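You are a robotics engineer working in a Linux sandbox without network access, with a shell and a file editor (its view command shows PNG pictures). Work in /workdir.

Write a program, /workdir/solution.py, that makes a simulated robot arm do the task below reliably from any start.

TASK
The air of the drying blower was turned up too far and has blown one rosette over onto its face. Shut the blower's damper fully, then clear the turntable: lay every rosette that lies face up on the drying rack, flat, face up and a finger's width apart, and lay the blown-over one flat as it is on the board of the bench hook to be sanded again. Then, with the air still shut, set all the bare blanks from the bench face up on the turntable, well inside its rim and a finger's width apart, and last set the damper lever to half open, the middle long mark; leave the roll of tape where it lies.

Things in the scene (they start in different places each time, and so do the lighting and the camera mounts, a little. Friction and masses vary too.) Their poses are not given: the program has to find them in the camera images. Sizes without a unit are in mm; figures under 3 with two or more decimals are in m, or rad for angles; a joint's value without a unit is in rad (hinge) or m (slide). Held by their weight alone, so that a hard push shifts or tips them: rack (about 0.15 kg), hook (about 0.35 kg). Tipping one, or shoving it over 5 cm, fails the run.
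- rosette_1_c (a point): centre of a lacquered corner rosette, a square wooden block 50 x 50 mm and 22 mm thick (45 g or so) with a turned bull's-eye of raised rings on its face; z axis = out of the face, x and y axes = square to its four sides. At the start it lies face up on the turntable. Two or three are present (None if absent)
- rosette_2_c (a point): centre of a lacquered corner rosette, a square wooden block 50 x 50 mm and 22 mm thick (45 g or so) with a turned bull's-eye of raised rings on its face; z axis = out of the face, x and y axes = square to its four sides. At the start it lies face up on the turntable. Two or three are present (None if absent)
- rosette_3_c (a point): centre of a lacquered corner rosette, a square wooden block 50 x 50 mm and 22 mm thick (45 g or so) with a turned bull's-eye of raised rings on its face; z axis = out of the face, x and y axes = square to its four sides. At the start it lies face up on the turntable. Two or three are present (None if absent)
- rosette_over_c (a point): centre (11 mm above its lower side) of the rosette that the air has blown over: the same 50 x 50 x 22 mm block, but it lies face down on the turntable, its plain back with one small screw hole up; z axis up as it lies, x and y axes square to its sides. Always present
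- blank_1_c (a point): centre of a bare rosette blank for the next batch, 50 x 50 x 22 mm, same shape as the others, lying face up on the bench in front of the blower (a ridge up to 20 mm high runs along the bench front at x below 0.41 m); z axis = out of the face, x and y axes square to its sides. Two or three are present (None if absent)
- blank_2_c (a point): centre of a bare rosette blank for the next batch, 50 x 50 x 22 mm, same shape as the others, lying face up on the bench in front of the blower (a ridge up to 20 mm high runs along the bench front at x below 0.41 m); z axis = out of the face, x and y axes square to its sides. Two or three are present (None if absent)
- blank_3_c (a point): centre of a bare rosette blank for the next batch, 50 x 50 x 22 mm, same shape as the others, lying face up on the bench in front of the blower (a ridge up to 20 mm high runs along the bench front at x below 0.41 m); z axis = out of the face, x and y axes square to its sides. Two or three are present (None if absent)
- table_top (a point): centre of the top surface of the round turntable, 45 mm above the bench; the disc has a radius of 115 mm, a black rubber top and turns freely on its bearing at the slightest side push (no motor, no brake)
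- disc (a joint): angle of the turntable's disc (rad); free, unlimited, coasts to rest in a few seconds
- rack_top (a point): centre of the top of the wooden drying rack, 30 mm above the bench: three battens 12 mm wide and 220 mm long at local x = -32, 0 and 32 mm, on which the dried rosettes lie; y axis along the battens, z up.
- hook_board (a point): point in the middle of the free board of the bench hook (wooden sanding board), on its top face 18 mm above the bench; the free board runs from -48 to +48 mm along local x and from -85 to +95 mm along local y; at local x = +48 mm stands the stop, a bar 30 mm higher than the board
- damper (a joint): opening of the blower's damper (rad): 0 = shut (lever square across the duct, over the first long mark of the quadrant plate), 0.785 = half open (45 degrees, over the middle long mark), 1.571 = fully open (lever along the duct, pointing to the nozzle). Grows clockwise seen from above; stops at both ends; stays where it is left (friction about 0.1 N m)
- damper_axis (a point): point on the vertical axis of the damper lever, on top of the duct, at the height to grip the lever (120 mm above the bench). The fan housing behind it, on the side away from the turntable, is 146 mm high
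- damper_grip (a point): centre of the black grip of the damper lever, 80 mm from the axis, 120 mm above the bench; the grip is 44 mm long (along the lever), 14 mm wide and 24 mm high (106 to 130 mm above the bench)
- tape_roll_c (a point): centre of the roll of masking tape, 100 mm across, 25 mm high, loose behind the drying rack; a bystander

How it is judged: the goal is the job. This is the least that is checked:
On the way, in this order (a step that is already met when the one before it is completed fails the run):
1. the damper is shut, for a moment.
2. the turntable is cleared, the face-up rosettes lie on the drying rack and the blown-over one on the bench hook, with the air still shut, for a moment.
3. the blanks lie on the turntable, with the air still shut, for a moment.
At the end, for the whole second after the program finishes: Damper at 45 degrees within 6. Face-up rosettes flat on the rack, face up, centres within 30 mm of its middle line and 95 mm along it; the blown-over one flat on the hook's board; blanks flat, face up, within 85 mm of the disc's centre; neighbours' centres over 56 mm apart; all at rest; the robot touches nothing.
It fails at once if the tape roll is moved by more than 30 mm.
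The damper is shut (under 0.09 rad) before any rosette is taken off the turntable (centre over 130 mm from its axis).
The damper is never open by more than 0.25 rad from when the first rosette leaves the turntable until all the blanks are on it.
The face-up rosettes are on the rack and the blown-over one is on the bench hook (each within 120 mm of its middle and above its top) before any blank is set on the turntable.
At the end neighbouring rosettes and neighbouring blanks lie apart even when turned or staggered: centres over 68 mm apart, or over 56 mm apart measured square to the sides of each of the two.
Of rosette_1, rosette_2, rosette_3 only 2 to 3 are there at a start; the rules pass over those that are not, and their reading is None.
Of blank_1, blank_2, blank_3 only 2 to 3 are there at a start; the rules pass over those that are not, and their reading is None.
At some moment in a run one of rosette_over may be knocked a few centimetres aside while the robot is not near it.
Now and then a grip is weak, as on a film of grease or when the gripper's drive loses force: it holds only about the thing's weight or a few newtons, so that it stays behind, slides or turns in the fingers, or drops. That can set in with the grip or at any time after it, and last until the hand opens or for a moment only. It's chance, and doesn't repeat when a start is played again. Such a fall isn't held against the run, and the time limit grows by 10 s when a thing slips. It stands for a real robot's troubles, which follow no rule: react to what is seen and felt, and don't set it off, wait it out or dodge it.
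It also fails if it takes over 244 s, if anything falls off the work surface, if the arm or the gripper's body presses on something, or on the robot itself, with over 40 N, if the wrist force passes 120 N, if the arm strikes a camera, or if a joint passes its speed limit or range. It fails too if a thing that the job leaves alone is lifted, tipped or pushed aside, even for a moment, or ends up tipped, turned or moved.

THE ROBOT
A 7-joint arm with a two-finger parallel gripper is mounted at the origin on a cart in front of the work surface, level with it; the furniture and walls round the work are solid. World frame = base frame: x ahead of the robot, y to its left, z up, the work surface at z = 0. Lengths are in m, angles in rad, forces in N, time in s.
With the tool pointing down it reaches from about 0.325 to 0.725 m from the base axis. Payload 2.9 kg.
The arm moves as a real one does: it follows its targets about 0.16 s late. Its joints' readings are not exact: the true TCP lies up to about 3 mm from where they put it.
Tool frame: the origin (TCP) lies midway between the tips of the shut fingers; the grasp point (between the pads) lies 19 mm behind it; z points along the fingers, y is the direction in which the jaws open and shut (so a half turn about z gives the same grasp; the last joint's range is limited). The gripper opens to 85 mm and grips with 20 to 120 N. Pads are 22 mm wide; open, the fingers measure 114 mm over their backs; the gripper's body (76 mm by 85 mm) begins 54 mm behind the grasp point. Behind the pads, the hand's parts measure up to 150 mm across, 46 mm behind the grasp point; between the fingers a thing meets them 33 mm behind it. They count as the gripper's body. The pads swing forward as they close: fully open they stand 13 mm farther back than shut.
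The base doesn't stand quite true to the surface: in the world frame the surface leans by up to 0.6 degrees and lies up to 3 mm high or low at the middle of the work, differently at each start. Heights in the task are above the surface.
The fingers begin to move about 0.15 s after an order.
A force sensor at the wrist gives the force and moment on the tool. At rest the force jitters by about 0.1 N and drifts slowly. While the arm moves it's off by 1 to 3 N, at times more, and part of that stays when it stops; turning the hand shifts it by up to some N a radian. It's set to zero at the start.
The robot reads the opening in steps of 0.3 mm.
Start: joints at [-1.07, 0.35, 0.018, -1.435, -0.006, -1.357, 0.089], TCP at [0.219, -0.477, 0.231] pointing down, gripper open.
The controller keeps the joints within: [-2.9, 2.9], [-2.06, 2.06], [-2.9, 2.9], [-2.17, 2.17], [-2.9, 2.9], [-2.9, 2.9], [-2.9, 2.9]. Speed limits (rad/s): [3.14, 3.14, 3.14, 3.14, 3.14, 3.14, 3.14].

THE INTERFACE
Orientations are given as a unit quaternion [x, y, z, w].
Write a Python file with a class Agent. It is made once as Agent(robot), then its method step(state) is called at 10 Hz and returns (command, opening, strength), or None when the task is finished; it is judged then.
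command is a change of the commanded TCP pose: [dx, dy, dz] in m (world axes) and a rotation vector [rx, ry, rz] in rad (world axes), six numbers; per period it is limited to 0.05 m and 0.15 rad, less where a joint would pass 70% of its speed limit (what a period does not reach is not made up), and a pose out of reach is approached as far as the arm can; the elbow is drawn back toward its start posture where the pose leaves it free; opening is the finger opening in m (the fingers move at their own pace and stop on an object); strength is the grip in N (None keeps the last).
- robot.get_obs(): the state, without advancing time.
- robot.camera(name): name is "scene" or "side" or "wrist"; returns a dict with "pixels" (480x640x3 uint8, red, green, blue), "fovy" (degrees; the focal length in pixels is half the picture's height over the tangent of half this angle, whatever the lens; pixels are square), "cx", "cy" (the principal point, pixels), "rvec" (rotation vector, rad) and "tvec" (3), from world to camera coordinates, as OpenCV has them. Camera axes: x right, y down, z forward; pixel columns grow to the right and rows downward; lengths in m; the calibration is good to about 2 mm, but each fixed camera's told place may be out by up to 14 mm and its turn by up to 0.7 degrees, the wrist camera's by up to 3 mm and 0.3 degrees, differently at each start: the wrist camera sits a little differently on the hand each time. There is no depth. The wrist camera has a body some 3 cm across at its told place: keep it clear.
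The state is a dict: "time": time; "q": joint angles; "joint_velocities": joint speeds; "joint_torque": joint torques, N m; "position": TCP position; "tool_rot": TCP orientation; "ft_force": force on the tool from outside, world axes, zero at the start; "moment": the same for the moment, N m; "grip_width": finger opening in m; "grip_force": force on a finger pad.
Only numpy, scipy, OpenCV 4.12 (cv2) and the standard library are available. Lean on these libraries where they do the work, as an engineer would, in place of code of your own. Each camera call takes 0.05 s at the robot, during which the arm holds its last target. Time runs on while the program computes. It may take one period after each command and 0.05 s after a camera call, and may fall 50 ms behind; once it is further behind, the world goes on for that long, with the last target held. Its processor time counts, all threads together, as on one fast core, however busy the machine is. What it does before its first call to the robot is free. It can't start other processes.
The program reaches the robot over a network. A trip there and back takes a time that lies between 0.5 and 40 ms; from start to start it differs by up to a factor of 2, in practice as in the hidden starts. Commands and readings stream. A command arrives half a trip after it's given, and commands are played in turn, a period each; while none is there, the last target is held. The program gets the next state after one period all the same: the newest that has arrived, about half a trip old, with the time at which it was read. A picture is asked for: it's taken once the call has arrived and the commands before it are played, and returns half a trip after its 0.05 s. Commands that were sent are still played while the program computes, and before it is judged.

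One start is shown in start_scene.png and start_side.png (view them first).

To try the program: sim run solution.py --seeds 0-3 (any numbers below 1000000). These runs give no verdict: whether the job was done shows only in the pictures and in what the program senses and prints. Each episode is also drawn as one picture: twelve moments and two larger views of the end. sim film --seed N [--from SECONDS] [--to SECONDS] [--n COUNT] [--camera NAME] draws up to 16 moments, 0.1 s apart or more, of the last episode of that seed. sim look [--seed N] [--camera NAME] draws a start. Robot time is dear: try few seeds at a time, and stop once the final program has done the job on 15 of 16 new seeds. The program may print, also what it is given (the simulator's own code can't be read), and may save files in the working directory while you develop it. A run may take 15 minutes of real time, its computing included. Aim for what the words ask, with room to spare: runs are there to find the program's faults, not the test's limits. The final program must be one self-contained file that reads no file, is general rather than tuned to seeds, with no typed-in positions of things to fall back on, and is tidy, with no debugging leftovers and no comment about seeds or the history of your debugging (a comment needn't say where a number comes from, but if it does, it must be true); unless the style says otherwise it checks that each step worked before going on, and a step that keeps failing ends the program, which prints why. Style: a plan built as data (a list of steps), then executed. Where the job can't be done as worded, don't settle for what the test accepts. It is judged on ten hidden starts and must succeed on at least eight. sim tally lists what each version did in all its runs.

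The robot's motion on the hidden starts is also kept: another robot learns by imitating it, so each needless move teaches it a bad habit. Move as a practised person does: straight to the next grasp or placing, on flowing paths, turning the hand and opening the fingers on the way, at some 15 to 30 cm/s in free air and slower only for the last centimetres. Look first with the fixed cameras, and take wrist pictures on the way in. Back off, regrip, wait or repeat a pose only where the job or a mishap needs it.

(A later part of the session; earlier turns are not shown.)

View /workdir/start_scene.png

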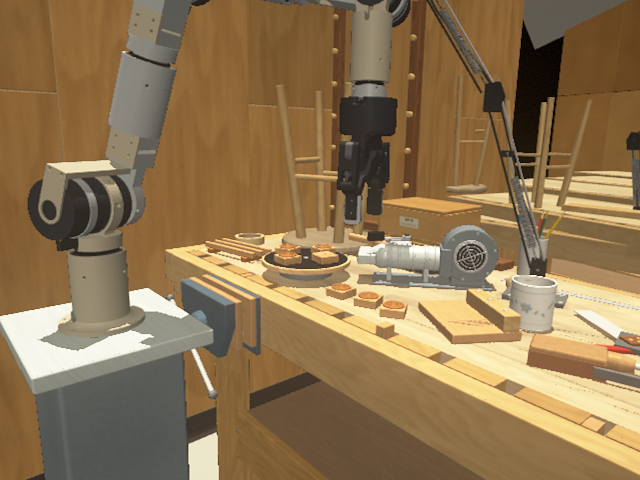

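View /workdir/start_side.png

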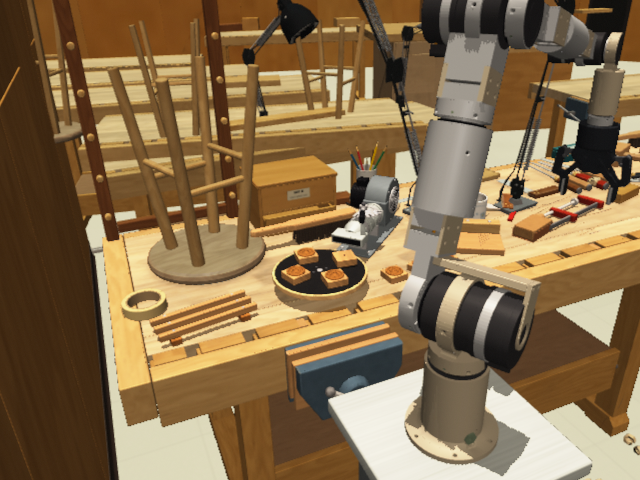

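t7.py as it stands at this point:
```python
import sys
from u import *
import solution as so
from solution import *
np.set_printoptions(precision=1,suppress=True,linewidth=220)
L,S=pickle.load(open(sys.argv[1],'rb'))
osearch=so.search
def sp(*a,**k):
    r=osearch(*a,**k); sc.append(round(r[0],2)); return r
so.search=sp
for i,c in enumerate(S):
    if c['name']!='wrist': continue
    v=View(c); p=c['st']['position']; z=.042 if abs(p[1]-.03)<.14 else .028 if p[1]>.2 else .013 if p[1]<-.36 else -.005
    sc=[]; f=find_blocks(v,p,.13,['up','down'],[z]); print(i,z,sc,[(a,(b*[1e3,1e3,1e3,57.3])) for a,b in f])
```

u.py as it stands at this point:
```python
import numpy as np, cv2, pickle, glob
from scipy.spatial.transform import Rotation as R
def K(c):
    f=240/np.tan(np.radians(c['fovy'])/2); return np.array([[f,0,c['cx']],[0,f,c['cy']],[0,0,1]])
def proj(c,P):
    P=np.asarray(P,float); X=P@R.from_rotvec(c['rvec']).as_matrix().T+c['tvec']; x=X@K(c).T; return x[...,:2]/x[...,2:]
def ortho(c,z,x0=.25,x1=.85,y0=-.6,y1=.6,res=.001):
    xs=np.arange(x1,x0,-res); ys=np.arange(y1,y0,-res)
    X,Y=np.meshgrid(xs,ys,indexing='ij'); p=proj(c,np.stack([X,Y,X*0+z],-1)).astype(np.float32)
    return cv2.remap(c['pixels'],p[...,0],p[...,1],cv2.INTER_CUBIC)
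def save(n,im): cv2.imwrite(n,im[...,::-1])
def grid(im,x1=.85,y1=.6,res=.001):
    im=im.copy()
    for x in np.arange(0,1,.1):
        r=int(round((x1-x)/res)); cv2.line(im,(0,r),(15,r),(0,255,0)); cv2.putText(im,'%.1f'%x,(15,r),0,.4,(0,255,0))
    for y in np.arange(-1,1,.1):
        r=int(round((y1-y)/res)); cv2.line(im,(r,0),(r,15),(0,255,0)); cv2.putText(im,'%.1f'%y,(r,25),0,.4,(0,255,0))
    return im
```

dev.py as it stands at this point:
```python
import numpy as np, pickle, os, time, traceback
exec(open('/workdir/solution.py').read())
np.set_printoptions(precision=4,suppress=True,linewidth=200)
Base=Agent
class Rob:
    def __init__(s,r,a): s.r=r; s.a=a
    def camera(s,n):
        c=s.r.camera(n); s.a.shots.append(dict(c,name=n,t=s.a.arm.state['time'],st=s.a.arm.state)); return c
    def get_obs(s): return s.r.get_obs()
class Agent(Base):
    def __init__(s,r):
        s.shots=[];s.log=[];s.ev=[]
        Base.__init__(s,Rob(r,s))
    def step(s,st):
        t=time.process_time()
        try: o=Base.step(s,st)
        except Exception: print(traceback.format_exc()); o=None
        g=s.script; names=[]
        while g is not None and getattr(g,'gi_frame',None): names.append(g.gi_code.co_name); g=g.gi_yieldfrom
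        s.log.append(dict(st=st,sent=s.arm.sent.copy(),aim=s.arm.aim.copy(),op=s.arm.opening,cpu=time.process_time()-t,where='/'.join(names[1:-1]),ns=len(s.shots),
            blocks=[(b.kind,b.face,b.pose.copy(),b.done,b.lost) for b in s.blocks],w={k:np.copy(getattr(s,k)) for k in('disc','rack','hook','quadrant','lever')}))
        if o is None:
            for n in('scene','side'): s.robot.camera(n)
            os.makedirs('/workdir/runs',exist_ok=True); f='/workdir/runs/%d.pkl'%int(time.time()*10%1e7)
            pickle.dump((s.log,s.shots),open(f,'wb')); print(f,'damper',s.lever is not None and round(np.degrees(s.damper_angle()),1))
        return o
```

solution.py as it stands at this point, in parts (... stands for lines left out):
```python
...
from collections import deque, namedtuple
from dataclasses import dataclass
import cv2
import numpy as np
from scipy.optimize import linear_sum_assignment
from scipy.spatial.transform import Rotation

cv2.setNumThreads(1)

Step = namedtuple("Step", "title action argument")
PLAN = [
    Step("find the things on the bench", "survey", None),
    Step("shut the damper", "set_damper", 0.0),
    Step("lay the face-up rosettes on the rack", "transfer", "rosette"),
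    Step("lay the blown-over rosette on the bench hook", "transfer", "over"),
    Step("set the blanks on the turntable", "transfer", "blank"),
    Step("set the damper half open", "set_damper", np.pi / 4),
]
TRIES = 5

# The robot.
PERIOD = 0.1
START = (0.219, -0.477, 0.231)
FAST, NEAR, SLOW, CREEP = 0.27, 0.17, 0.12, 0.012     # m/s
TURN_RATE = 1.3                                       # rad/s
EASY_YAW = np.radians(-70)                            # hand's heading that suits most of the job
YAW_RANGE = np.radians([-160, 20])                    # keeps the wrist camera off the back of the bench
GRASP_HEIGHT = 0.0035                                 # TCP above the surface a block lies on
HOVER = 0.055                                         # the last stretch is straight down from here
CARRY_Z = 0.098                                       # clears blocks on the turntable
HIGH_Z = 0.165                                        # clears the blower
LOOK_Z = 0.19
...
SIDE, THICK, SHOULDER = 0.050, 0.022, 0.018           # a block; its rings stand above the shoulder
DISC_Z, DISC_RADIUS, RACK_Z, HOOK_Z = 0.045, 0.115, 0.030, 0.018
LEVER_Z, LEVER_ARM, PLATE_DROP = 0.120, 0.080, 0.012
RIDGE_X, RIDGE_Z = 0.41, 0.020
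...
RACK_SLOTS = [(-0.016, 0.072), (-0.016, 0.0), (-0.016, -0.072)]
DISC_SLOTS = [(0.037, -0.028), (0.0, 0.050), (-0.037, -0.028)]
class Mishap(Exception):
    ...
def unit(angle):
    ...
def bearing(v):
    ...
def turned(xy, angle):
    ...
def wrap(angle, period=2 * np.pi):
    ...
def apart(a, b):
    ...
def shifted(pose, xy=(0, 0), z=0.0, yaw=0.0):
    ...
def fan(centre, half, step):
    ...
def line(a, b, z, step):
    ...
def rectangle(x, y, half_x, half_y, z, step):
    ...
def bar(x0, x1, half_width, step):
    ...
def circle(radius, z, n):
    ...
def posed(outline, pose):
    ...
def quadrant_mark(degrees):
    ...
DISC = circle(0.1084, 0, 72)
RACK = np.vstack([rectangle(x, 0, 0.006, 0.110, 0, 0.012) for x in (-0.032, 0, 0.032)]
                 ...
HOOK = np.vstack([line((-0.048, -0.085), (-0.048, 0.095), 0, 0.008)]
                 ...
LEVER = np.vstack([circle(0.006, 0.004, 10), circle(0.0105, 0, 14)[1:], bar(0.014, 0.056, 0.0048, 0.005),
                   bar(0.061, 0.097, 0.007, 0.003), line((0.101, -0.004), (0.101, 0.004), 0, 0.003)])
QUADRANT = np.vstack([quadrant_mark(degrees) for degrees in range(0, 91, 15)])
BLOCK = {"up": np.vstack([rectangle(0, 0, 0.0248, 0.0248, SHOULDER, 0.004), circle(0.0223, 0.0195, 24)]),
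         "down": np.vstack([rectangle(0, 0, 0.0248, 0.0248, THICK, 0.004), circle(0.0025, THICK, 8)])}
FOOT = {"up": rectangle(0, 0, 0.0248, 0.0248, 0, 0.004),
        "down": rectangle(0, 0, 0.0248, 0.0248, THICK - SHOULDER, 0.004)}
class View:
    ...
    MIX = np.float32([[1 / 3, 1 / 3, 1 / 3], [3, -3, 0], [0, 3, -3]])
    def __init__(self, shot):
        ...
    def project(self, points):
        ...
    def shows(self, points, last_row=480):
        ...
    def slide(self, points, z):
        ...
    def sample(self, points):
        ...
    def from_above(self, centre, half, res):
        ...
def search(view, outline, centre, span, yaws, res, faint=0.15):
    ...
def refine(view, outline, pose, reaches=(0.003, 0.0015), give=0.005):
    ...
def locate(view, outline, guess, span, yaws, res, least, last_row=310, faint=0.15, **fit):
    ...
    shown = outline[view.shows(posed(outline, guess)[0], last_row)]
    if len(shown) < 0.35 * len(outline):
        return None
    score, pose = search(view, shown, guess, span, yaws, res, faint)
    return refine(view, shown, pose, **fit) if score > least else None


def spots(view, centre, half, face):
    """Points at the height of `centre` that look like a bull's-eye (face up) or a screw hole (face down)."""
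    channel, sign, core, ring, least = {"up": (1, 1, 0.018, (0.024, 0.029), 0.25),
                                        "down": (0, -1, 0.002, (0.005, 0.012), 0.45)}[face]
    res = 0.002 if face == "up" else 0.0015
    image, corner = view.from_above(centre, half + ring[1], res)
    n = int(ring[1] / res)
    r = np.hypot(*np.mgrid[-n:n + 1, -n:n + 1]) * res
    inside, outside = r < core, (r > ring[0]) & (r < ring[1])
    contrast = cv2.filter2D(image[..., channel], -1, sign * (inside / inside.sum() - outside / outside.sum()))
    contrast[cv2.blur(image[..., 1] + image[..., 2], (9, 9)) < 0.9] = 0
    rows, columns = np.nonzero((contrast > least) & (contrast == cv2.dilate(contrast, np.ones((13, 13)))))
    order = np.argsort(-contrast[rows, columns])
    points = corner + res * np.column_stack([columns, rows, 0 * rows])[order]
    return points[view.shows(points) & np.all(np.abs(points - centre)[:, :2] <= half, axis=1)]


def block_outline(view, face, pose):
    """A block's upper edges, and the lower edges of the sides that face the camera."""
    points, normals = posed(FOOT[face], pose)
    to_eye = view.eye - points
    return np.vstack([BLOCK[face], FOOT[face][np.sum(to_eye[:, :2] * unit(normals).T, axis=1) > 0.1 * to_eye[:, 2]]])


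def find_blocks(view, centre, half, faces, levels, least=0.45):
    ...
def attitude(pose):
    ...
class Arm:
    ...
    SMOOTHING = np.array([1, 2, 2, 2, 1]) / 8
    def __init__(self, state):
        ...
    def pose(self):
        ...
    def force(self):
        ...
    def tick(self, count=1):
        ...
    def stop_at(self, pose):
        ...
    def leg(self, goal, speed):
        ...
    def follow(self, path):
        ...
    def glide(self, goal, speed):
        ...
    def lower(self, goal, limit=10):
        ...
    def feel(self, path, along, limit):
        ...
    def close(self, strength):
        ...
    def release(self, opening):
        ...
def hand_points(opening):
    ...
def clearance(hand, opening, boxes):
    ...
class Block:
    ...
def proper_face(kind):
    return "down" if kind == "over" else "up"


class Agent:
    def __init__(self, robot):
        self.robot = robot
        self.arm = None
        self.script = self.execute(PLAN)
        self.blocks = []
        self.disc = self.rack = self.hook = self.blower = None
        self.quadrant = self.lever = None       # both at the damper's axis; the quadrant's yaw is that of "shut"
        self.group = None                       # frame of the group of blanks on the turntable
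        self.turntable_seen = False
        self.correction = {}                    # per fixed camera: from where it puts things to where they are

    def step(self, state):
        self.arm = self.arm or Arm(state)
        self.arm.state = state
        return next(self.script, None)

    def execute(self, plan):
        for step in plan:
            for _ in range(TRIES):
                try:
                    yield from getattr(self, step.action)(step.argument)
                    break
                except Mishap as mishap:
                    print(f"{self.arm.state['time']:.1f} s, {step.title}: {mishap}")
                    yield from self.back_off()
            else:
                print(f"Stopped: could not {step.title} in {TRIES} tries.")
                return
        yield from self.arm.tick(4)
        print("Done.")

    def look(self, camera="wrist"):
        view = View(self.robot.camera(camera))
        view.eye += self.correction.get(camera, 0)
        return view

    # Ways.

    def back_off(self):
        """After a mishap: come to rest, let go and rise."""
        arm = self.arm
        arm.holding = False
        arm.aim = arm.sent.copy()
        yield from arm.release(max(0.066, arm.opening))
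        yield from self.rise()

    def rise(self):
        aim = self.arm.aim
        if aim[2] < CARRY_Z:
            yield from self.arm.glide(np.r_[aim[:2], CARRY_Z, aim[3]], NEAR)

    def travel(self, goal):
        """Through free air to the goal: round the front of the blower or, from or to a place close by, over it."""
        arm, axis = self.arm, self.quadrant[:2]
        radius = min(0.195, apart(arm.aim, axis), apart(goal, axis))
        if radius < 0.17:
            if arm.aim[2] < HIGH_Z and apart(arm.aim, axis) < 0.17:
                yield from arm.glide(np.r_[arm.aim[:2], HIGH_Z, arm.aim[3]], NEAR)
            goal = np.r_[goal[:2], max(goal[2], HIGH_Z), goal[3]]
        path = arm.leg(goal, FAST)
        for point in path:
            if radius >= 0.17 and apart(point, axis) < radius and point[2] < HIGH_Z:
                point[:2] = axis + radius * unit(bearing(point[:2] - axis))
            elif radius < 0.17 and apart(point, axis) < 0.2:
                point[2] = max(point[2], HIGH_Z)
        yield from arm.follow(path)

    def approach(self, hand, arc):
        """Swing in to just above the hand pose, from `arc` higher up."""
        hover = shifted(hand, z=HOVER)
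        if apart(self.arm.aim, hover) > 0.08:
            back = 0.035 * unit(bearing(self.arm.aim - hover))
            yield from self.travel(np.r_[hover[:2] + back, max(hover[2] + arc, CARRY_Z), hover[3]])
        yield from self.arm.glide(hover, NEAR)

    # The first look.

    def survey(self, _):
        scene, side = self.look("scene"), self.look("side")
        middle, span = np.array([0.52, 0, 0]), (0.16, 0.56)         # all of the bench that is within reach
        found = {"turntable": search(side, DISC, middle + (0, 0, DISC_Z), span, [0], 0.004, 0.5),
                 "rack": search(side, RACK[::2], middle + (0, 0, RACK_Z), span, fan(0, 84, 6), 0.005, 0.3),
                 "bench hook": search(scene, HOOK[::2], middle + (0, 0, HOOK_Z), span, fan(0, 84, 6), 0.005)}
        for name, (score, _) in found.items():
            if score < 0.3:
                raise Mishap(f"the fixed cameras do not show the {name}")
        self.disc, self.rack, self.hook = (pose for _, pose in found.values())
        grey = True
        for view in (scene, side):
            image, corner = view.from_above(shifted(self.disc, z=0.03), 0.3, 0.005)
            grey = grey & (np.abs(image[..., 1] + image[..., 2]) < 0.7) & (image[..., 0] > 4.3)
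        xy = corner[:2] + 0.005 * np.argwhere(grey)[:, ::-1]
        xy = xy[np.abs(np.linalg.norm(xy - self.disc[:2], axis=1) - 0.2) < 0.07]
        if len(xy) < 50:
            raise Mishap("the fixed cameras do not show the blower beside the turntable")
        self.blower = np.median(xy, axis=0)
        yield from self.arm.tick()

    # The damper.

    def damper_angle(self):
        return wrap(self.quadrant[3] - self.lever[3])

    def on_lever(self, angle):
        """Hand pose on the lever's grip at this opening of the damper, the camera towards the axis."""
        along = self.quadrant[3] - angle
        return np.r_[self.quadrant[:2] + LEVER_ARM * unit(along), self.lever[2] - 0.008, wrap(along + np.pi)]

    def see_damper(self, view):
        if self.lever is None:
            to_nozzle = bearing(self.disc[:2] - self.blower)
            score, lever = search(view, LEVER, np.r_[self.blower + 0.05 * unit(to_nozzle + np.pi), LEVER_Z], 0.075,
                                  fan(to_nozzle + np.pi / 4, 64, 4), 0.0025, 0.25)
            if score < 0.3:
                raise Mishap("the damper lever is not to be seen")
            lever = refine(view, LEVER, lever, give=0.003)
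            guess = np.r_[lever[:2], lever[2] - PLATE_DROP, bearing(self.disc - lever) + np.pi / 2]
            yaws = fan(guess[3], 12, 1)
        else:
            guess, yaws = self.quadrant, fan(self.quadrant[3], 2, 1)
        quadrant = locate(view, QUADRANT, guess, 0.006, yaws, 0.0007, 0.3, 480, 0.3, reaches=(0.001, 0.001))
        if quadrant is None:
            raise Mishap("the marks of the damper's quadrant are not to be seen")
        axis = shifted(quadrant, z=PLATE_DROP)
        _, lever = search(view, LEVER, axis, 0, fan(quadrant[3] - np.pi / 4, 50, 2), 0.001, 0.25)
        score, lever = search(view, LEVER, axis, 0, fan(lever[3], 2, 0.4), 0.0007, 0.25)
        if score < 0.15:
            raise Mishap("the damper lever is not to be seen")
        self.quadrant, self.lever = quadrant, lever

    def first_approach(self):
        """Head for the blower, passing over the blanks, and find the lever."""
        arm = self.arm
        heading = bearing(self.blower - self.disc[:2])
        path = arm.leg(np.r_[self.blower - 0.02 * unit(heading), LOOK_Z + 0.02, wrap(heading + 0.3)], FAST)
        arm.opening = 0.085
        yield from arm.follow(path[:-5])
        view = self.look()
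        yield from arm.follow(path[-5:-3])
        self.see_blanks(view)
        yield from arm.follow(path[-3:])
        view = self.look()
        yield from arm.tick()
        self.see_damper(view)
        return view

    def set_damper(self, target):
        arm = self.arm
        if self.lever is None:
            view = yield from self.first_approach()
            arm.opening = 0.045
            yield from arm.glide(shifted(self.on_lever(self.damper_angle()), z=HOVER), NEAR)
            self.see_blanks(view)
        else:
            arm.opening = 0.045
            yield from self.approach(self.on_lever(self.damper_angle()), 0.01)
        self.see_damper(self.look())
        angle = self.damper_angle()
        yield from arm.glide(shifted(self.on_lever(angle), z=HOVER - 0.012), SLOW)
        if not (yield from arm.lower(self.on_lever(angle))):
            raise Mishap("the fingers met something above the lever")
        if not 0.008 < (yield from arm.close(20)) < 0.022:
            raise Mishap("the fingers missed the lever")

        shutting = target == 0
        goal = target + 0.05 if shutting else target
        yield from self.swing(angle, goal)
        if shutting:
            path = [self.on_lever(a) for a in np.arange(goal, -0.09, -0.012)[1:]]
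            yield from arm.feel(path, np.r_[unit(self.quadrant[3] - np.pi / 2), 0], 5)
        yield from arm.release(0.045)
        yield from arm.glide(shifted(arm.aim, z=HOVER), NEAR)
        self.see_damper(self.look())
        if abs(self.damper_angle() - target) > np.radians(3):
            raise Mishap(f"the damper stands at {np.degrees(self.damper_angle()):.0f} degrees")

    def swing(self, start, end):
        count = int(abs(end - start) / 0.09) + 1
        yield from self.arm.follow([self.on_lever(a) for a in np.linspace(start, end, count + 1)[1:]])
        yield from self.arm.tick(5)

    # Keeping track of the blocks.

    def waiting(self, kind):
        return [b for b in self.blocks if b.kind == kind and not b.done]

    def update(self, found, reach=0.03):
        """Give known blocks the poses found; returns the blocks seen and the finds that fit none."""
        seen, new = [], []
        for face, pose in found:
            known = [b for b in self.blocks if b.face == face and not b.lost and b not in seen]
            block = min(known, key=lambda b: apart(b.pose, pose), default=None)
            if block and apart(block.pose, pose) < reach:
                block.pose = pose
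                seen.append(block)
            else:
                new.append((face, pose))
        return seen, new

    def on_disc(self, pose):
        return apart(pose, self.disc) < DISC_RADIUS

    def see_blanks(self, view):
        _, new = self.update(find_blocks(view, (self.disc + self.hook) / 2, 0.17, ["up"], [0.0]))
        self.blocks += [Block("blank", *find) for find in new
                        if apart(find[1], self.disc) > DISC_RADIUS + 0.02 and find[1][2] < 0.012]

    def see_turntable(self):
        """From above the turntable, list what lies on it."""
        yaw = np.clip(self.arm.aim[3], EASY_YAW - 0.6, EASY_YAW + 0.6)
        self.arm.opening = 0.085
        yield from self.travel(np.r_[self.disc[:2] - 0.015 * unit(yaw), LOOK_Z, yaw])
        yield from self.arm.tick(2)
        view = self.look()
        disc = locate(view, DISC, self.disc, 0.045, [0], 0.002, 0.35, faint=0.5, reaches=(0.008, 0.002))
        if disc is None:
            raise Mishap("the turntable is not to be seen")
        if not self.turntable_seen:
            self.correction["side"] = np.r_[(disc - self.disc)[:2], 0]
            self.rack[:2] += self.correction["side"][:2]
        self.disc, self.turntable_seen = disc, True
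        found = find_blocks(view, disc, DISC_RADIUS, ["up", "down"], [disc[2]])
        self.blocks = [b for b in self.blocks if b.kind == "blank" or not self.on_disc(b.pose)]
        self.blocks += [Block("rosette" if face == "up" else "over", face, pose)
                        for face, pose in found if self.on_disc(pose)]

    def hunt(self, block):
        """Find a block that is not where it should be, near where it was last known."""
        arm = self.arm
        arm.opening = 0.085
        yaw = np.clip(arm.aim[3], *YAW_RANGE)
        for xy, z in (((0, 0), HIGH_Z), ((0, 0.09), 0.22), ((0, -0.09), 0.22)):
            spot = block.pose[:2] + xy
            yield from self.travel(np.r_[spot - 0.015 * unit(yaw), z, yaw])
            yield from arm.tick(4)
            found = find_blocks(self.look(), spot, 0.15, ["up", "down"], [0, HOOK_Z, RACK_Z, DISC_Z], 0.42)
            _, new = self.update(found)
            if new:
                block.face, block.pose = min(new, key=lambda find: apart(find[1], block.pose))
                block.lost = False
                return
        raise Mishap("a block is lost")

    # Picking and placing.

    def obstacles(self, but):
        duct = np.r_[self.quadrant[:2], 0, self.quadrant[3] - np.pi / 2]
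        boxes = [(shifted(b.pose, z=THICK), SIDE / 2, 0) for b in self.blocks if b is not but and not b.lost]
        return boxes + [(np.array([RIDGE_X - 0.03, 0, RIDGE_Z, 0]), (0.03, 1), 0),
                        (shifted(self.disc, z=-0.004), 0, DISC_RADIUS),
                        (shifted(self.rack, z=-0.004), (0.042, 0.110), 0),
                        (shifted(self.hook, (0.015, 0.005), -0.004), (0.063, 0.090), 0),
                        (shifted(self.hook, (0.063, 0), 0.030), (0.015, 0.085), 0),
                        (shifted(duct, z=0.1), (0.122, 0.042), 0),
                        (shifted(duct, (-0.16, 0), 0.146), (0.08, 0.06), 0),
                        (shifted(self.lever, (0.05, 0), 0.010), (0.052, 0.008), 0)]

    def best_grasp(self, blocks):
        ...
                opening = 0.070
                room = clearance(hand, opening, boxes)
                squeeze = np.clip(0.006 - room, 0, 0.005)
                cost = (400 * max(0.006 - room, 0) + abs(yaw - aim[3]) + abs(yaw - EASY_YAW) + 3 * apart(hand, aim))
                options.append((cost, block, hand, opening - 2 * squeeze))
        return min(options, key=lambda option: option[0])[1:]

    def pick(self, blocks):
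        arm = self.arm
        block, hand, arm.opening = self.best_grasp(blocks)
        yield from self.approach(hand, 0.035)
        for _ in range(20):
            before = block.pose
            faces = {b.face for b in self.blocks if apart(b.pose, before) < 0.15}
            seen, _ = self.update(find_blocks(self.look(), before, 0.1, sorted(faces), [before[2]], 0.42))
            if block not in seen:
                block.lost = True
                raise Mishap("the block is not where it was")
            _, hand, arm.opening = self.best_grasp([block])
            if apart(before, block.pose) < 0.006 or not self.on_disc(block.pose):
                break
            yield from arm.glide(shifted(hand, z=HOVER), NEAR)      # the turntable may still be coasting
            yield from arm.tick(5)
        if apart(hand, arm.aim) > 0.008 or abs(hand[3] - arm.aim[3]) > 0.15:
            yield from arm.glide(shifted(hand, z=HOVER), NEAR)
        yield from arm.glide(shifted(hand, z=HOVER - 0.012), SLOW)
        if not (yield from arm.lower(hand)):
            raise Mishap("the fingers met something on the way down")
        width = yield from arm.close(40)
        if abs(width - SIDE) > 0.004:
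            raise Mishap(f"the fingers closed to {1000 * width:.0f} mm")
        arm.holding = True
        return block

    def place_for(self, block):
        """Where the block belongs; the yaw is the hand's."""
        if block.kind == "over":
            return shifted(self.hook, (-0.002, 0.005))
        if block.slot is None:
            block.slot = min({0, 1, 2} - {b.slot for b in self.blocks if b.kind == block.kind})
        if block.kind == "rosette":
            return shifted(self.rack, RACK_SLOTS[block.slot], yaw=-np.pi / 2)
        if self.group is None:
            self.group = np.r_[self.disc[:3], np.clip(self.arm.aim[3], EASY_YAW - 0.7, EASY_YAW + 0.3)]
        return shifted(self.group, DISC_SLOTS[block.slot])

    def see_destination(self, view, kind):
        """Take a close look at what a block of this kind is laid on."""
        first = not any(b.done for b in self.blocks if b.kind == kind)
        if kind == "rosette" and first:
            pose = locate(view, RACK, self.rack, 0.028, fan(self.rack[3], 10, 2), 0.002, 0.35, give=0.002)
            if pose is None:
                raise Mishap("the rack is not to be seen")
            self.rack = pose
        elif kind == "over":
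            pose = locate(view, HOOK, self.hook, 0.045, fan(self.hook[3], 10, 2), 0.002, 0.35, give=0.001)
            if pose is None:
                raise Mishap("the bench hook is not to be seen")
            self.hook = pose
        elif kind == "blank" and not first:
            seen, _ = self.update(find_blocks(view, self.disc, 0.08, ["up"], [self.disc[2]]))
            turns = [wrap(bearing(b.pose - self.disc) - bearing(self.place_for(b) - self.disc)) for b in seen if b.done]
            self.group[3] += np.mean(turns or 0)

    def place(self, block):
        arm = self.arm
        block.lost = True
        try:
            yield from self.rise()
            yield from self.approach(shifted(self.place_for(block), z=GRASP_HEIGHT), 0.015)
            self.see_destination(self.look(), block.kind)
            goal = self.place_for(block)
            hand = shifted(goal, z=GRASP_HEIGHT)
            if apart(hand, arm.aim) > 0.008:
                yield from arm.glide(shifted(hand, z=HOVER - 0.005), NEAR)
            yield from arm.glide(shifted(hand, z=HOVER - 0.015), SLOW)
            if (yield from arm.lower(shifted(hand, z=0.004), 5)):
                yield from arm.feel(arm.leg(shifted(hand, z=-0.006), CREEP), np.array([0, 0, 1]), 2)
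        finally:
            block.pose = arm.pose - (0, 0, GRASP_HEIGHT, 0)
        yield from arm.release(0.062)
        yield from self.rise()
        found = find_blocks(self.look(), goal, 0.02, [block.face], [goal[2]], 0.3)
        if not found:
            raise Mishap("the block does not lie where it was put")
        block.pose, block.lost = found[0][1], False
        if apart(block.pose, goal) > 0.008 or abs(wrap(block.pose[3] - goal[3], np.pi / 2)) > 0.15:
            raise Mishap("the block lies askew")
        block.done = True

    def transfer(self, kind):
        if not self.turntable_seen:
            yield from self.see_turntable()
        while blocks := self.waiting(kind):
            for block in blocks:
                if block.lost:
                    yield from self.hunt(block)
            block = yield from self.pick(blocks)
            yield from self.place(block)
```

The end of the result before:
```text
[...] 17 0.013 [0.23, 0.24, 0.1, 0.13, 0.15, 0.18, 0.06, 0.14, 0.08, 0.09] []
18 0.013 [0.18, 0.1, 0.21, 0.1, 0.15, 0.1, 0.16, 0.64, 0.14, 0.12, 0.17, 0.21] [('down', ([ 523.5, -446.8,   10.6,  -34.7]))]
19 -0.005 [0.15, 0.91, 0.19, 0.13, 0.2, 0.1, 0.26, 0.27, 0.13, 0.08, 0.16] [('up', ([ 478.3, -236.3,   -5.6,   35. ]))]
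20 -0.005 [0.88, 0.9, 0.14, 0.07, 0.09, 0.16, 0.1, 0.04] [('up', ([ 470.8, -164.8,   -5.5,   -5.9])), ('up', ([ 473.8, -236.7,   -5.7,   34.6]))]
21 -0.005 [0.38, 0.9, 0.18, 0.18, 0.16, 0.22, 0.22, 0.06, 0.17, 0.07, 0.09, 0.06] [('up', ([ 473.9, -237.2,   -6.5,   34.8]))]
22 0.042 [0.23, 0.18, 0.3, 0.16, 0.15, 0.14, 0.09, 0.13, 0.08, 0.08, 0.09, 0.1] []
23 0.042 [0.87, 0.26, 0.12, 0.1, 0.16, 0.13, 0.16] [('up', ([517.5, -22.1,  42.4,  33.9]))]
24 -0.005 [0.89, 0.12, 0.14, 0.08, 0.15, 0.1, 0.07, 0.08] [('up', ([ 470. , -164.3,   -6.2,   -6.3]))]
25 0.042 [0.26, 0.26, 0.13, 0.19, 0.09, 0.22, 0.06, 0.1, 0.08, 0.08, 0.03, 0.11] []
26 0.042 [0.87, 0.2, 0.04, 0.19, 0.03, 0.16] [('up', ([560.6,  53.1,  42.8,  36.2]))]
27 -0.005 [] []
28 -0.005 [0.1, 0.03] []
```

```bash
cd /workdir; cat > ed.py <<'E'
s=open('solution.py').read()
def rep(a,b):
    global s
    assert s.count(a)==1,(s.count(a),a)
    s=s.replace(a,b)
def between(a,b,new):
    global s
    i=s.index(a); j=s.index(b,i) if b else len(s); s=s[:i]+new+s[j:]
def done(): open('solution.py','w').write(s)
E
python3 - <<'E'
exec(open('ed.py').read())
between("def spots(","def block_outline",'''def spots(view, centre, half, face):
    """Points at the height of `centre` that look like a bull's-eye (face up) or a screw hole (face down), best first."""
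    res, core, ring, least = {"up": (0.002, 0.018, (0.024, 0.029), 0.25), "down": (0.001, 0.0015, (0.005, 0.008), 0.2)}[face]
    image, corner = view.from_above(centre, half + ring[1], res)
    brightness, redness, yellowness = cv2.split(image)
    n = int(ring[1] / res)
    r = np.hypot(*np.mgrid[-n:n + 1, -n:n + 1]) * res
    inside, outside = r < core, (r > ring[0]) & (r < ring[1])
    if face == "up":
        contrast = cv2.filter2D(redness, -1, inside / inside.sum() - outside / outside.sum())
        contrast[cv2.blur(redness, (11, 11)) < 0.9] = 0
    else:
        contrast = cv2.erode(brightness, np.uint8(outside)) - cv2.filter2D(brightness, -1, inside / inside.sum())
        contrast[cv2.blur(redness + yellowness, (17, 17)) < 0.9] = 0
    rows, columns = np.nonzero((contrast > least) & (contrast == cv2.dilate(contrast, np.ones((15, 15)))))
    points = corner + res * np.column_stack([columns, rows, 0 * rows])[np.argsort(-contrast[rows, columns])]
    return points[view.shows(points) & np.all(np.abs(points - centre)[:, :2] <= half, axis=1)]


''')
done()
E
python3 t7.py runs/2240599.pkl | sed 's/array//g'
cat > t8.py <<'E'
from u import *
import solution as so
from solution import *
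np.set_printoptions(precision=2,suppress=True,linewidth=220)
DD=[pickle.load(open(f,'rb')) for f in sorted(glob.glob('sv/*'))]
for D in DD:
    print([ ''.join(f[0] for f,p in find_blocks(View(D[i]),np.array([.52,.03]),.115,['up','down'],[.043])) for i in (8,9,10,11)],[len(find_blocks(View(D[i]),np.array([.52,-.2]),.17,['up'],[0])) for i in (3,4,5,6)], spots(View(D[0]),np.array([.5,-.22,.02]),.13,'up')[:,:2].tolist())
E
python3 t8.py
```

```text
2 -0.005 [0.84, 0.86] [('up', ([ 472.4, -163.5,   -6.1,   -5.9])), ('up', ([ 479.9, -235.8,   -5.4,   35. ]))]
3 -0.005 [0.84, 0.84] [('up', ([ 478.6, -234.5,   -5.5,   34.9])), ('up', ([ 470.8, -163.1,   -5.7,   -5.6]))]
4 -0.005 [0.86, 0.86] [('up', ([ 469.3, -163.6,   -5.5,   -5.7])), ('up', ([ 476.7, -234.8,   -6.5,   35.1]))]
5 -0.005 [0.37] []
6 0.042 [0.82, 0.86, 0.86, 0.75] [('up', ([558.4,  78.7,  43.3, -40.4])), ('up', ([575.7, -11.6,  42.8, -38. ])), ('up', ([481.7, -27.9,  42.9, -19.2])), ('down', ([465.3,  65. ,  43.5, -41. ]))]
7 0.042 [0.95, 0.86, 0.75, 0.75] [('up', ([557.7,  78.5,  42.4, -40.3])), ('up', ([575.2, -11.7,  41.7, -37.6])), ('up', ([481.3, -28.1,  41.9, -19. ])), ('down', ([464.4,  64.8,  42.8, -40.9]))]
8 0.028 [0.21, 0.18, 0.11] []
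9 0.028 [0.8] [('up', ([464.9, 392.5,  28.3,   6. ]))]
10 0.042 [0.92, 0.92, 0.87] [('up', ([578.8,  -7.7,  42.6, -34. ])), ('up', ([486.2, -30.4,  42.6, -15.4])), ('down', ([463.7,  61.3,  43.4, -38.1]))]
11 0.028 [0.22, 0.24, 0.2, 0.24, 0.13] []
12 0.028 [0.8, 0.21] [('up', ([473.7, 319.2,  28.9,   5.6]))]
13 0.042 [0.76, 0.63] [('up', ([578.5,  -7.9,  42.8, -33. ])), ('down', ([461.7,  59.2,  42.7, -37.3]))]
14 -0.005 [0.14, 0.1, 0.13, 0.14] []
15 0.028 [0.86, 0.22, 0.09] [('up', ([481.9, 249. ,  28.2,   6.3]))]
16 0.042 [0.31, 0.05, 0.75, 0.11] [('down', ([461.4,  60.2,  42.9, -38.7]))]
17 0.013 [0.14] []
18 0.013 [0.64] [('down', ([ 523.5, -446.8,   10.5,  -34.6]))]
19 -0.005 [0.15, 0.91] [('up', ([ 478.3, -236.3,   -5.6,   35. ]))]
20 -0.005 [0.88, 0.9] [('up', ([ 470.8, -164.8,   -5.5,   -5.9])), ('up', ([ 473.8, -236.7,   -5.7,   34.6]))]
21 -0.005 [0.38, 0.9] [('up', ([ 473.9, -237.2,   -6.5,   34.8]))]
22 0.042 [0.23, 0.18, 0.16, 0.16] []
23 0.042 [0.87, 0.26] [('up', ([517.5, -22.1,  42.4,  33.9]))]
24 -0.005 [0.89] [('up', ([ 470. , -164.3,   -6.2,   -6.3]))]
25 0.042 [0.26, 0.26, 0.13, 0.19, 0.13] []
26 0.042 [0.87, 0.2] [('up', ([560.6,  53.1,  42.8,  36.2]))]
27 -0.005 [] []
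28 -0.005 [] []
['uud', 'uuud', 'uuud', 'uuud'] [2, 3, 3, 3] [[0.45799999999999996, -0.25], [0.44999999999999996, -0.326], [0.44799999999999995, -0.178]]
['uuu', 'uuud', 'uuud', 'uuud'] [2, 2, 2, 2] [[0.45999999999999996, -0.33], [0.45599999999999996, -0.174]]
['uuud', 'uuud', 'uuud', 'uuud'] [3, 3, 3, 3] [[0.474, -0.228], [0.482, -0.304], [0.482, -0.144]]
['uuu', 'uuud', 'uuud', 'uuud'] [2, 2, 2, 2] [[0.47, -0.234], [0.46399999999999997, -0.162]]
['uud', 'uud', 'uud', 'uud'] [2, 2, 2, 2] [[0.506, -0.29000000000000004], [0.496, -0.13]]
['uuu', 'uuud', 'uuud', 'uuud'] [3, 3, 3, 3] [[0.46799999999999997, -0.172], [0.45399999999999996, -0.328], [0.45999999999999996, -0.25]]
```

```bash
cd /workdir; python3 - <<'E'
exec(open('ed.py').read())
between("PLAN = [","\n\n# The robot",'''PLAN = [
    Step("find the things on the bench", "survey", ()),
    Step("shut the damper", "set_damper", (0.0,)),
    Step("lay the face-up rosettes on the rack", "transfer", ("rosette",)),
    Step("lay the blown-over rosette on the bench hook", "transfer", ("over",)),
    Step("see that the turntable is clear", "check_turntable", ()),
    Step("set the blanks on the turntable", "transfer", ("blank",)),
    Step("see that no blank is left and the bench hook is in order", "check_bench", ()),
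    Step("set the damper half open", "set_damper", (np.pi / 4,)),
    Step("see that the bench hook is still in order", "check_hook", ()),
]
TRIES = 6''')
rep('"title action argument"','"title action arguments"')
rep("(step.argument)","(*step.arguments)")
rep("def survey(self, _)","def survey(self)")
rep("np.r_[unit(self.quadrant[3] - np.pi / 2), 0], 5)","np.r_[unit(self.quadrant[3] - np.pi / 2), 0], 3)")
rep("goal = target + 0.05 if","goal = target + 0.02 if")
between("    def waiting(","    def see_turntable",'''    def waiting(self, kind):
        return [b for b in self.blocks if b.kind == kind and not b.done]

    def known(self):
        return [b for b in self.blocks if not b.lost]

    def on_disc(self, pose):
        return apart(pose, self.disc) < DISC_RADIUS

    def spun(self, pose, angle):
        """Where a pose on the turntable gets to when that turns by the angle."""
        return np.r_[self.disc[:2] + turned(pose[:2] - self.disc[:2], angle), pose[2], pose[3] + angle]

    def follow_turntable(self, found):
        """Turn everything known to lie on the turntable by the angle that explains most of the finds."""
        riders = [b for b in self.known() if self.on_disc(b.pose)]
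        pairs = [(b.pose, pose) for b in riders for face, pose in found if face == b.face]

        def merit(angle):
            return sum(apart(self.spun(old, angle), new) < 0.006 and abs(wrap(old[3] + angle - new[3], np.pi / 2)) < 0.1
                       for old, new in pairs) - 0.1 * abs(angle)

        angle = max([0, *(wrap(bearing(new - self.disc) - bearing(old - self.disc)) for old, new in pairs)], key=merit)
        for block in riders:
            block.pose = self.spun(block.pose, angle)
        if self.group is not None:
            self.group = self.spun(self.group, angle)

    def update(self, found):
        """Give known blocks the poses found; returns the blocks seen and the finds that fit none."""
        self.follow_turntable(found)
        known = self.known()
        cost = np.array([[min(1, apart(b.pose, pose) / (0.09 if b.kind == "over" else 0.03) + (face != b.face))
                          for face, pose in found] for b in known]).reshape(len(known), len(found))
        matches = {j: known[i] for i, j in zip(*linear_sum_assignment(cost)) if cost[i, j] < 1}
        for j, block in matches.items():
            block.pose = found[j][1]
            block.done = block.done and self.in_place(block, 0.011)
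        return list(matches.values()), [find for j, find in enumerate(found) if j not in matches]

    def in_place(self, block, tolerance):
        goal = self.place_for(block)
        if block.kind == "over":
            off = turned(block.pose[:2] - goal[:2], -goal[3])
            return np.all(np.abs(off) < (0.025, 0.055)) and abs(block.pose[2] - goal[2]) < 0.012
        return apart(block.pose, goal) < tolerance and abs(wrap(block.pose[3] - goal[3], np.pi / 2)) < 20 * tolerance

    def see_near(self, pose, half=0.1):
        """Take a wrist picture of the blocks round a pose and at its level; returns the known ones seen."""
        faces = sorted({b.face for b in self.known() if apart(b.pose, pose) < 0.2})
        return self.update(find_blocks(self.look(), pose, half, faces, [pose[2]], 0.4))[0]

    def see_blanks(self, view):
        _, new = self.update(find_blocks(view, (self.disc + self.hook) / 2, 0.17, ["up"], [0.0]))
        self.blocks += [Block("blank", *find) for find in new if apart(find[1], self.disc) > DISC_RADIUS + 0.02]

''')
between("    def see_turntable","    # Picking and placing",'''    def see_turntable(self):
        """From above the turntable, list what lies on it."""
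        yaw = np.clip(self.arm.aim[3], EASY_YAW - 0.6, EASY_YAW + 0.6)
        self.arm.opening = 0.085
        yield from self.rise()
        yield from self.travel(np.r_[self.disc[:2] - 0.02 * unit(yaw), LOOK_Z, yaw])
        yield from self.arm.tick(2)
        view = self.look()
        disc = locate(view, DISC, self.disc, 0.045, [0], 0.002, 0.35, faint=0.5, reaches=(0.008, 0.002))
        if disc is None:
            raise Mishap("the turntable is not to be seen")
        if "side" not in self.correction:
            self.correction["side"] = np.r_[(disc - self.disc)[:2], 0]
            self.rack += np.r_[(disc - self.disc)[:2], disc[2] - DISC_Z, 0]
            self.hook[2] += disc[2] - DISC_Z
        self.disc, self.turntable_seen = disc, True
        self.blocks = [b for b in self.blocks if not self.on_disc(b.pose)]
        for face, pose in find_blocks(view, disc, DISC_RADIUS, ["up", "down"], [disc[2]]):
            if self.on_disc(pose):
                self.blocks.append(Block("rosette" if face == "up" else "over", face, pose))
        if not any(b.kind == "over" for b in self.blocks):
            self.blocks.append(Block("over", "down", disc.copy(), lost=True))

    def hunt(self, block):
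        """Find a block that is not where it should be, near where it was last known."""
        arm = self.arm
        arm.opening = 0.085
        yaw = np.clip(arm.aim[3], *YAW_RANGE)
        for xy, z in (((0, 0), block.pose[2] + 0.09), ((0, 0.08), 0.21), ((0, -0.08), 0.21)):
            spot = block.pose[:2] + xy
            yield from self.rise()
            yield from self.travel(np.r_[spot, np.clip(z, CARRY_Z, 0.21), yaw])
            yield from arm.tick(4)
            _, new = self.update(find_blocks(self.look(), spot, 0.15, ["up", "down"], self.levels(), 0.42))
            if new:
                block.face, block.pose = min(new, key=lambda find: apart(find[1], block.pose))
                block.lost = False
                if block.face != proper_face(block.kind):
                    raise Mishap("the block has turned over")
                return
        raise Mishap("a block is lost")

    def levels(self):
        return self.disc[2] - DISC_Z + np.array([0, HOOK_Z, RACK_Z, DISC_Z])

''')
rep("for b in self.blocks if b is not but and not b.lost]","for b in self.known() if b is not but]")
between("    def pick(",None,'''    def pick(self, blocks):
        arm = self.arm
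        block, hand, arm.opening = self.best_grasp(blocks)
        yield from self.rise()
        yield from self.approach(hand, 0.035)
        for looks in range(20):
            before = block.pose
            if block not in self.see_near(before):
                block.lost = True
                raise Mishap("the block is not where it was")
            _, hand, arm.opening = self.best_grasp([block])
            if apart(before, block.pose) < (0.003 if looks else 0.008):
                break
            # The block has moved, and the turntable may still be coasting.
            yield from arm.tick(5) if looks else arm.glide(shifted(hand, z=HOVER), SLOW)
        yield from self.line_up(hand)
        if not (yield from arm.lower(hand)):
            raise Mishap("the fingers met something on the way down")
        width = yield from arm.close(40)
        if abs(width - SIDE) > 0.004:
            raise Mishap(f"the fingers closed to {1000 * width:.0f} mm")
        arm.holding = True
        return block

    def line_up(self, hand):
        """Take up the last picture's correction while there is still height to spare."""
        arm = self.arm
        if apart(hand, arm.aim) > 0.008 or abs(hand[3] - arm.aim[3]) > 0.15:
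            yield from arm.glide(shifted(hand, z=HOVER - 0.004), NEAR)
        yield from arm.glide(shifted(hand, z=HOVER - 0.012), SLOW)

    def place_for(self, block):
        """Where the block belongs; the yaw is the hand's."""
        if block.kind == "over":
            return shifted(self.hook, (0.003, 0.005))
        if block.slot is None:
            block.slot = min({0, 1, 2} - {b.slot for b in self.blocks if b.kind == block.kind}, default=None)
        if block.slot is None:
            raise Mishap("there are more blocks than places")
        if block.kind == "rosette":
            return shifted(self.rack, RACK_SLOTS[block.slot], yaw=-np.pi / 2)
        if self.group is None:
            self.group = np.r_[self.disc[:3], np.clip(self.arm.aim[3], EASY_YAW - 0.7, EASY_YAW + 0.3)]
        goal = shifted(self.group, DISC_SLOTS[block.slot])
        return np.r_[goal[:3], EASY_YAW + wrap(goal[3] - EASY_YAW, np.pi)]

    def see_destination(self, kind):
        """Take a close look, where one is needed, at what a block of this kind is laid on."""
        first = not any(b.done for b in self.blocks if b.kind == kind)
        if kind == "rosette" and first:
            pose = locate(self.look(), RACK, self.rack, 0.028, fan(self.rack[3], 10, 2), 0.002, 0.35, give=0.002)
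            if pose is None:
                raise Mishap("the rack is not to be seen")
            self.rack = pose
        elif kind == "over":
            pose = locate(self.look(), HOOK, self.hook, 0.05, fan(self.hook[3], 10, 2), 0.002, 0.35, give=0.0003)
            if pose is None:
                raise Mishap("the bench hook is not to be seen")
            self.correction.setdefault("scene", np.r_[(pose - self.hook)[:2], pose[2] - HOOK_Z])
            self.hook = pose
        elif kind == "blank" and not first:
            yield from self.arm.tick(2)
            self.see_near(self.disc, 0.08)

    def place(self, block):
        arm = self.arm
        block.lost = True
        try:
            yield from self.rise()
            yield from self.approach(shifted(self.place_for(block), z=GRASP_HEIGHT), 0.015)
            yield from self.see_destination(block.kind)
            goal = self.place_for(block)
            hand = shifted(goal, z=GRASP_HEIGHT)
            yield from self.line_up(hand)
            if (yield from arm.lower(shifted(hand, z=0.003), 5)):
                yield from arm.feel(arm.leg(shifted(hand, z=-0.007), CREEP), np.array([0, 0, 1]), 2)
        finally:
            if apart(arm.pose, block.pose) > 0.02:
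                block.pose = np.r_[arm.pose[:2], DISC_Z, 0]
        yield from arm.release(0.062)
        yield from self.rise()
        found = find_blocks(self.look(), goal, 0.02, [block.face], [goal[2]], 0.35)
        if not found:
            raise Mishap("the block does not lie where it was put")
        block.pose, block.lost = found[0][1], False
        if not self.in_place(block, 0.007):
            raise Mishap("the block lies askew")
        block.done = True

    def transfer(self, kind):
        if not self.turntable_seen:
            yield from self.see_turntable()
        while blocks := self.waiting(kind):
            blocks = [b for b in blocks if b.slot is not None] or blocks
            for block in blocks:
                if block.lost:
                    yield from self.hunt(block)
            block = yield from self.pick(blocks)
            yield from self.place(block)

    # Checks with the fixed cameras.

    def check_turntable(self):
        yield from self.transfer("rosette")
        yield from self.transfer("over")
        image, _ = self.look("side").from_above(self.disc, 0.092, 0.002)
        n = len(image) // 2
        inside = np.hypot(*np.mgrid[-n:n + 1, -n:n + 1]) <= n
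        if np.mean((image[..., 1] + image[..., 2])[inside] > 1.2) > 0.04:
            self.turntable_seen = False
            raise Mishap("something still lies on the turntable")
        self.look("scene")

    def check_bench(self):
        yield from self.transfer("blank")
        left = spots(self.look("scene"), np.r_[(self.disc + self.hook)[:2] / 2, self.levels()[0] + SHOULDER], 0.13, "up")
        print("left", left)

    def check_hook(self):
        self.look("scene")
        yield from self.arm.tick()
''')
done()
E
time sim run dev.py --seeds 10-13
```

```text
seed 10: ran (37.41 s, 0.17 s of it while the program computed)
  peaks (forces smoothed over 0.04 s; joint_speed as a share of its limit): {'wrist_N': 27.7, 'joint_speed': 0.46}
  printed:
    30.9 s, see that the turntable is clear: something still lies on the turntable
    33.5 s, see that the turntable is clear: something still lies on the turntable
    34.0 s, see that the turntable is clear: something still lies on the turntable
    34.6 s, see that the turntable is clear: something still lies on the turntable
    35.1 s, see that the turntable is clear: something still lies on the turntable
    35.7 s, see that the turntable is clear: something still lies on the turntable
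    Stopped: could not see that the turntable is clear in 6 tries.
    /workdir/runs/2243584.pkl damper -0.6
seed 11: ran (30.08 s, 0.16 s of it while the program computed)
  peaks (forces smoothed over 0.04 s; joint_speed as a share of its limit): {'wrist_N': 46.38, 'joint_speed': 0.5}
  printed:
    2.5 s, shut the damper: the marks of the damper's quadrant are not to be seen
    16.8 s, lay the face-up rosettes on the rack: the block does not lie where it was put
    19.4 s, lay the face-up rosettes on the rack: the fingers met something on the way down
    21.5 s, lay the face-up rosettes on the rack: the fingers met something on the way down
    23.6 s, lay the face-up rosettes on the rack: the fingers met something on the way down
    25.6 s, lay the face-up rosettes on the rack: the fingers met something on the way down
    27.7 s, lay the face-up rosettes on the rack: the fingers met something on the way down
    Stopped: could not lay the face-up rosettes on the rack in 6 tries.
    /workdir/runs/2243589.pkl damper -0.2
seed 12: ran (64.13 s, 0.12 s of it while the program computed)
  peaks (forces smoothed over 0.04 s; joint_speed as a share of its limit): {'wrist_N': 20.83, 'joint_speed': 0.52}
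  printed:
    48.5 s, set the blanks on the turntable: the block slipped out of the fingers
    left []
    Done.
    /workdir/runs/2243972.pkl damper 44.6
seed 13: ran (69.77 s, 0.09 s of it while the program computed)
  peaks (forces smoothed over 0.04 s; joint_speed as a share of its limit): {'wrist_N': 16.08, 'joint_speed': 0.51}
  printed:
    30.5 s, see that the turntable is clear: something still lies on the turntable
    33.2 s, see that the turntable is clear: something still lies on the turntable
    left []
    Done.
    /workdir/runs/2244173.pkl damper 44.6
seed 10 drawn, picture: /workdir/pics/film_15_10.png
seed 11 drawn, picture: /workdir/pics/film_15_11.png
seed 12 drawn, picture: /workdir/pics/film_15_12.png
seed 13 drawn, picture: /workdir/pics/film_15_13.png
4 run

real	2m55.009s
user	0m0.032s
sys	0m0.017s
```

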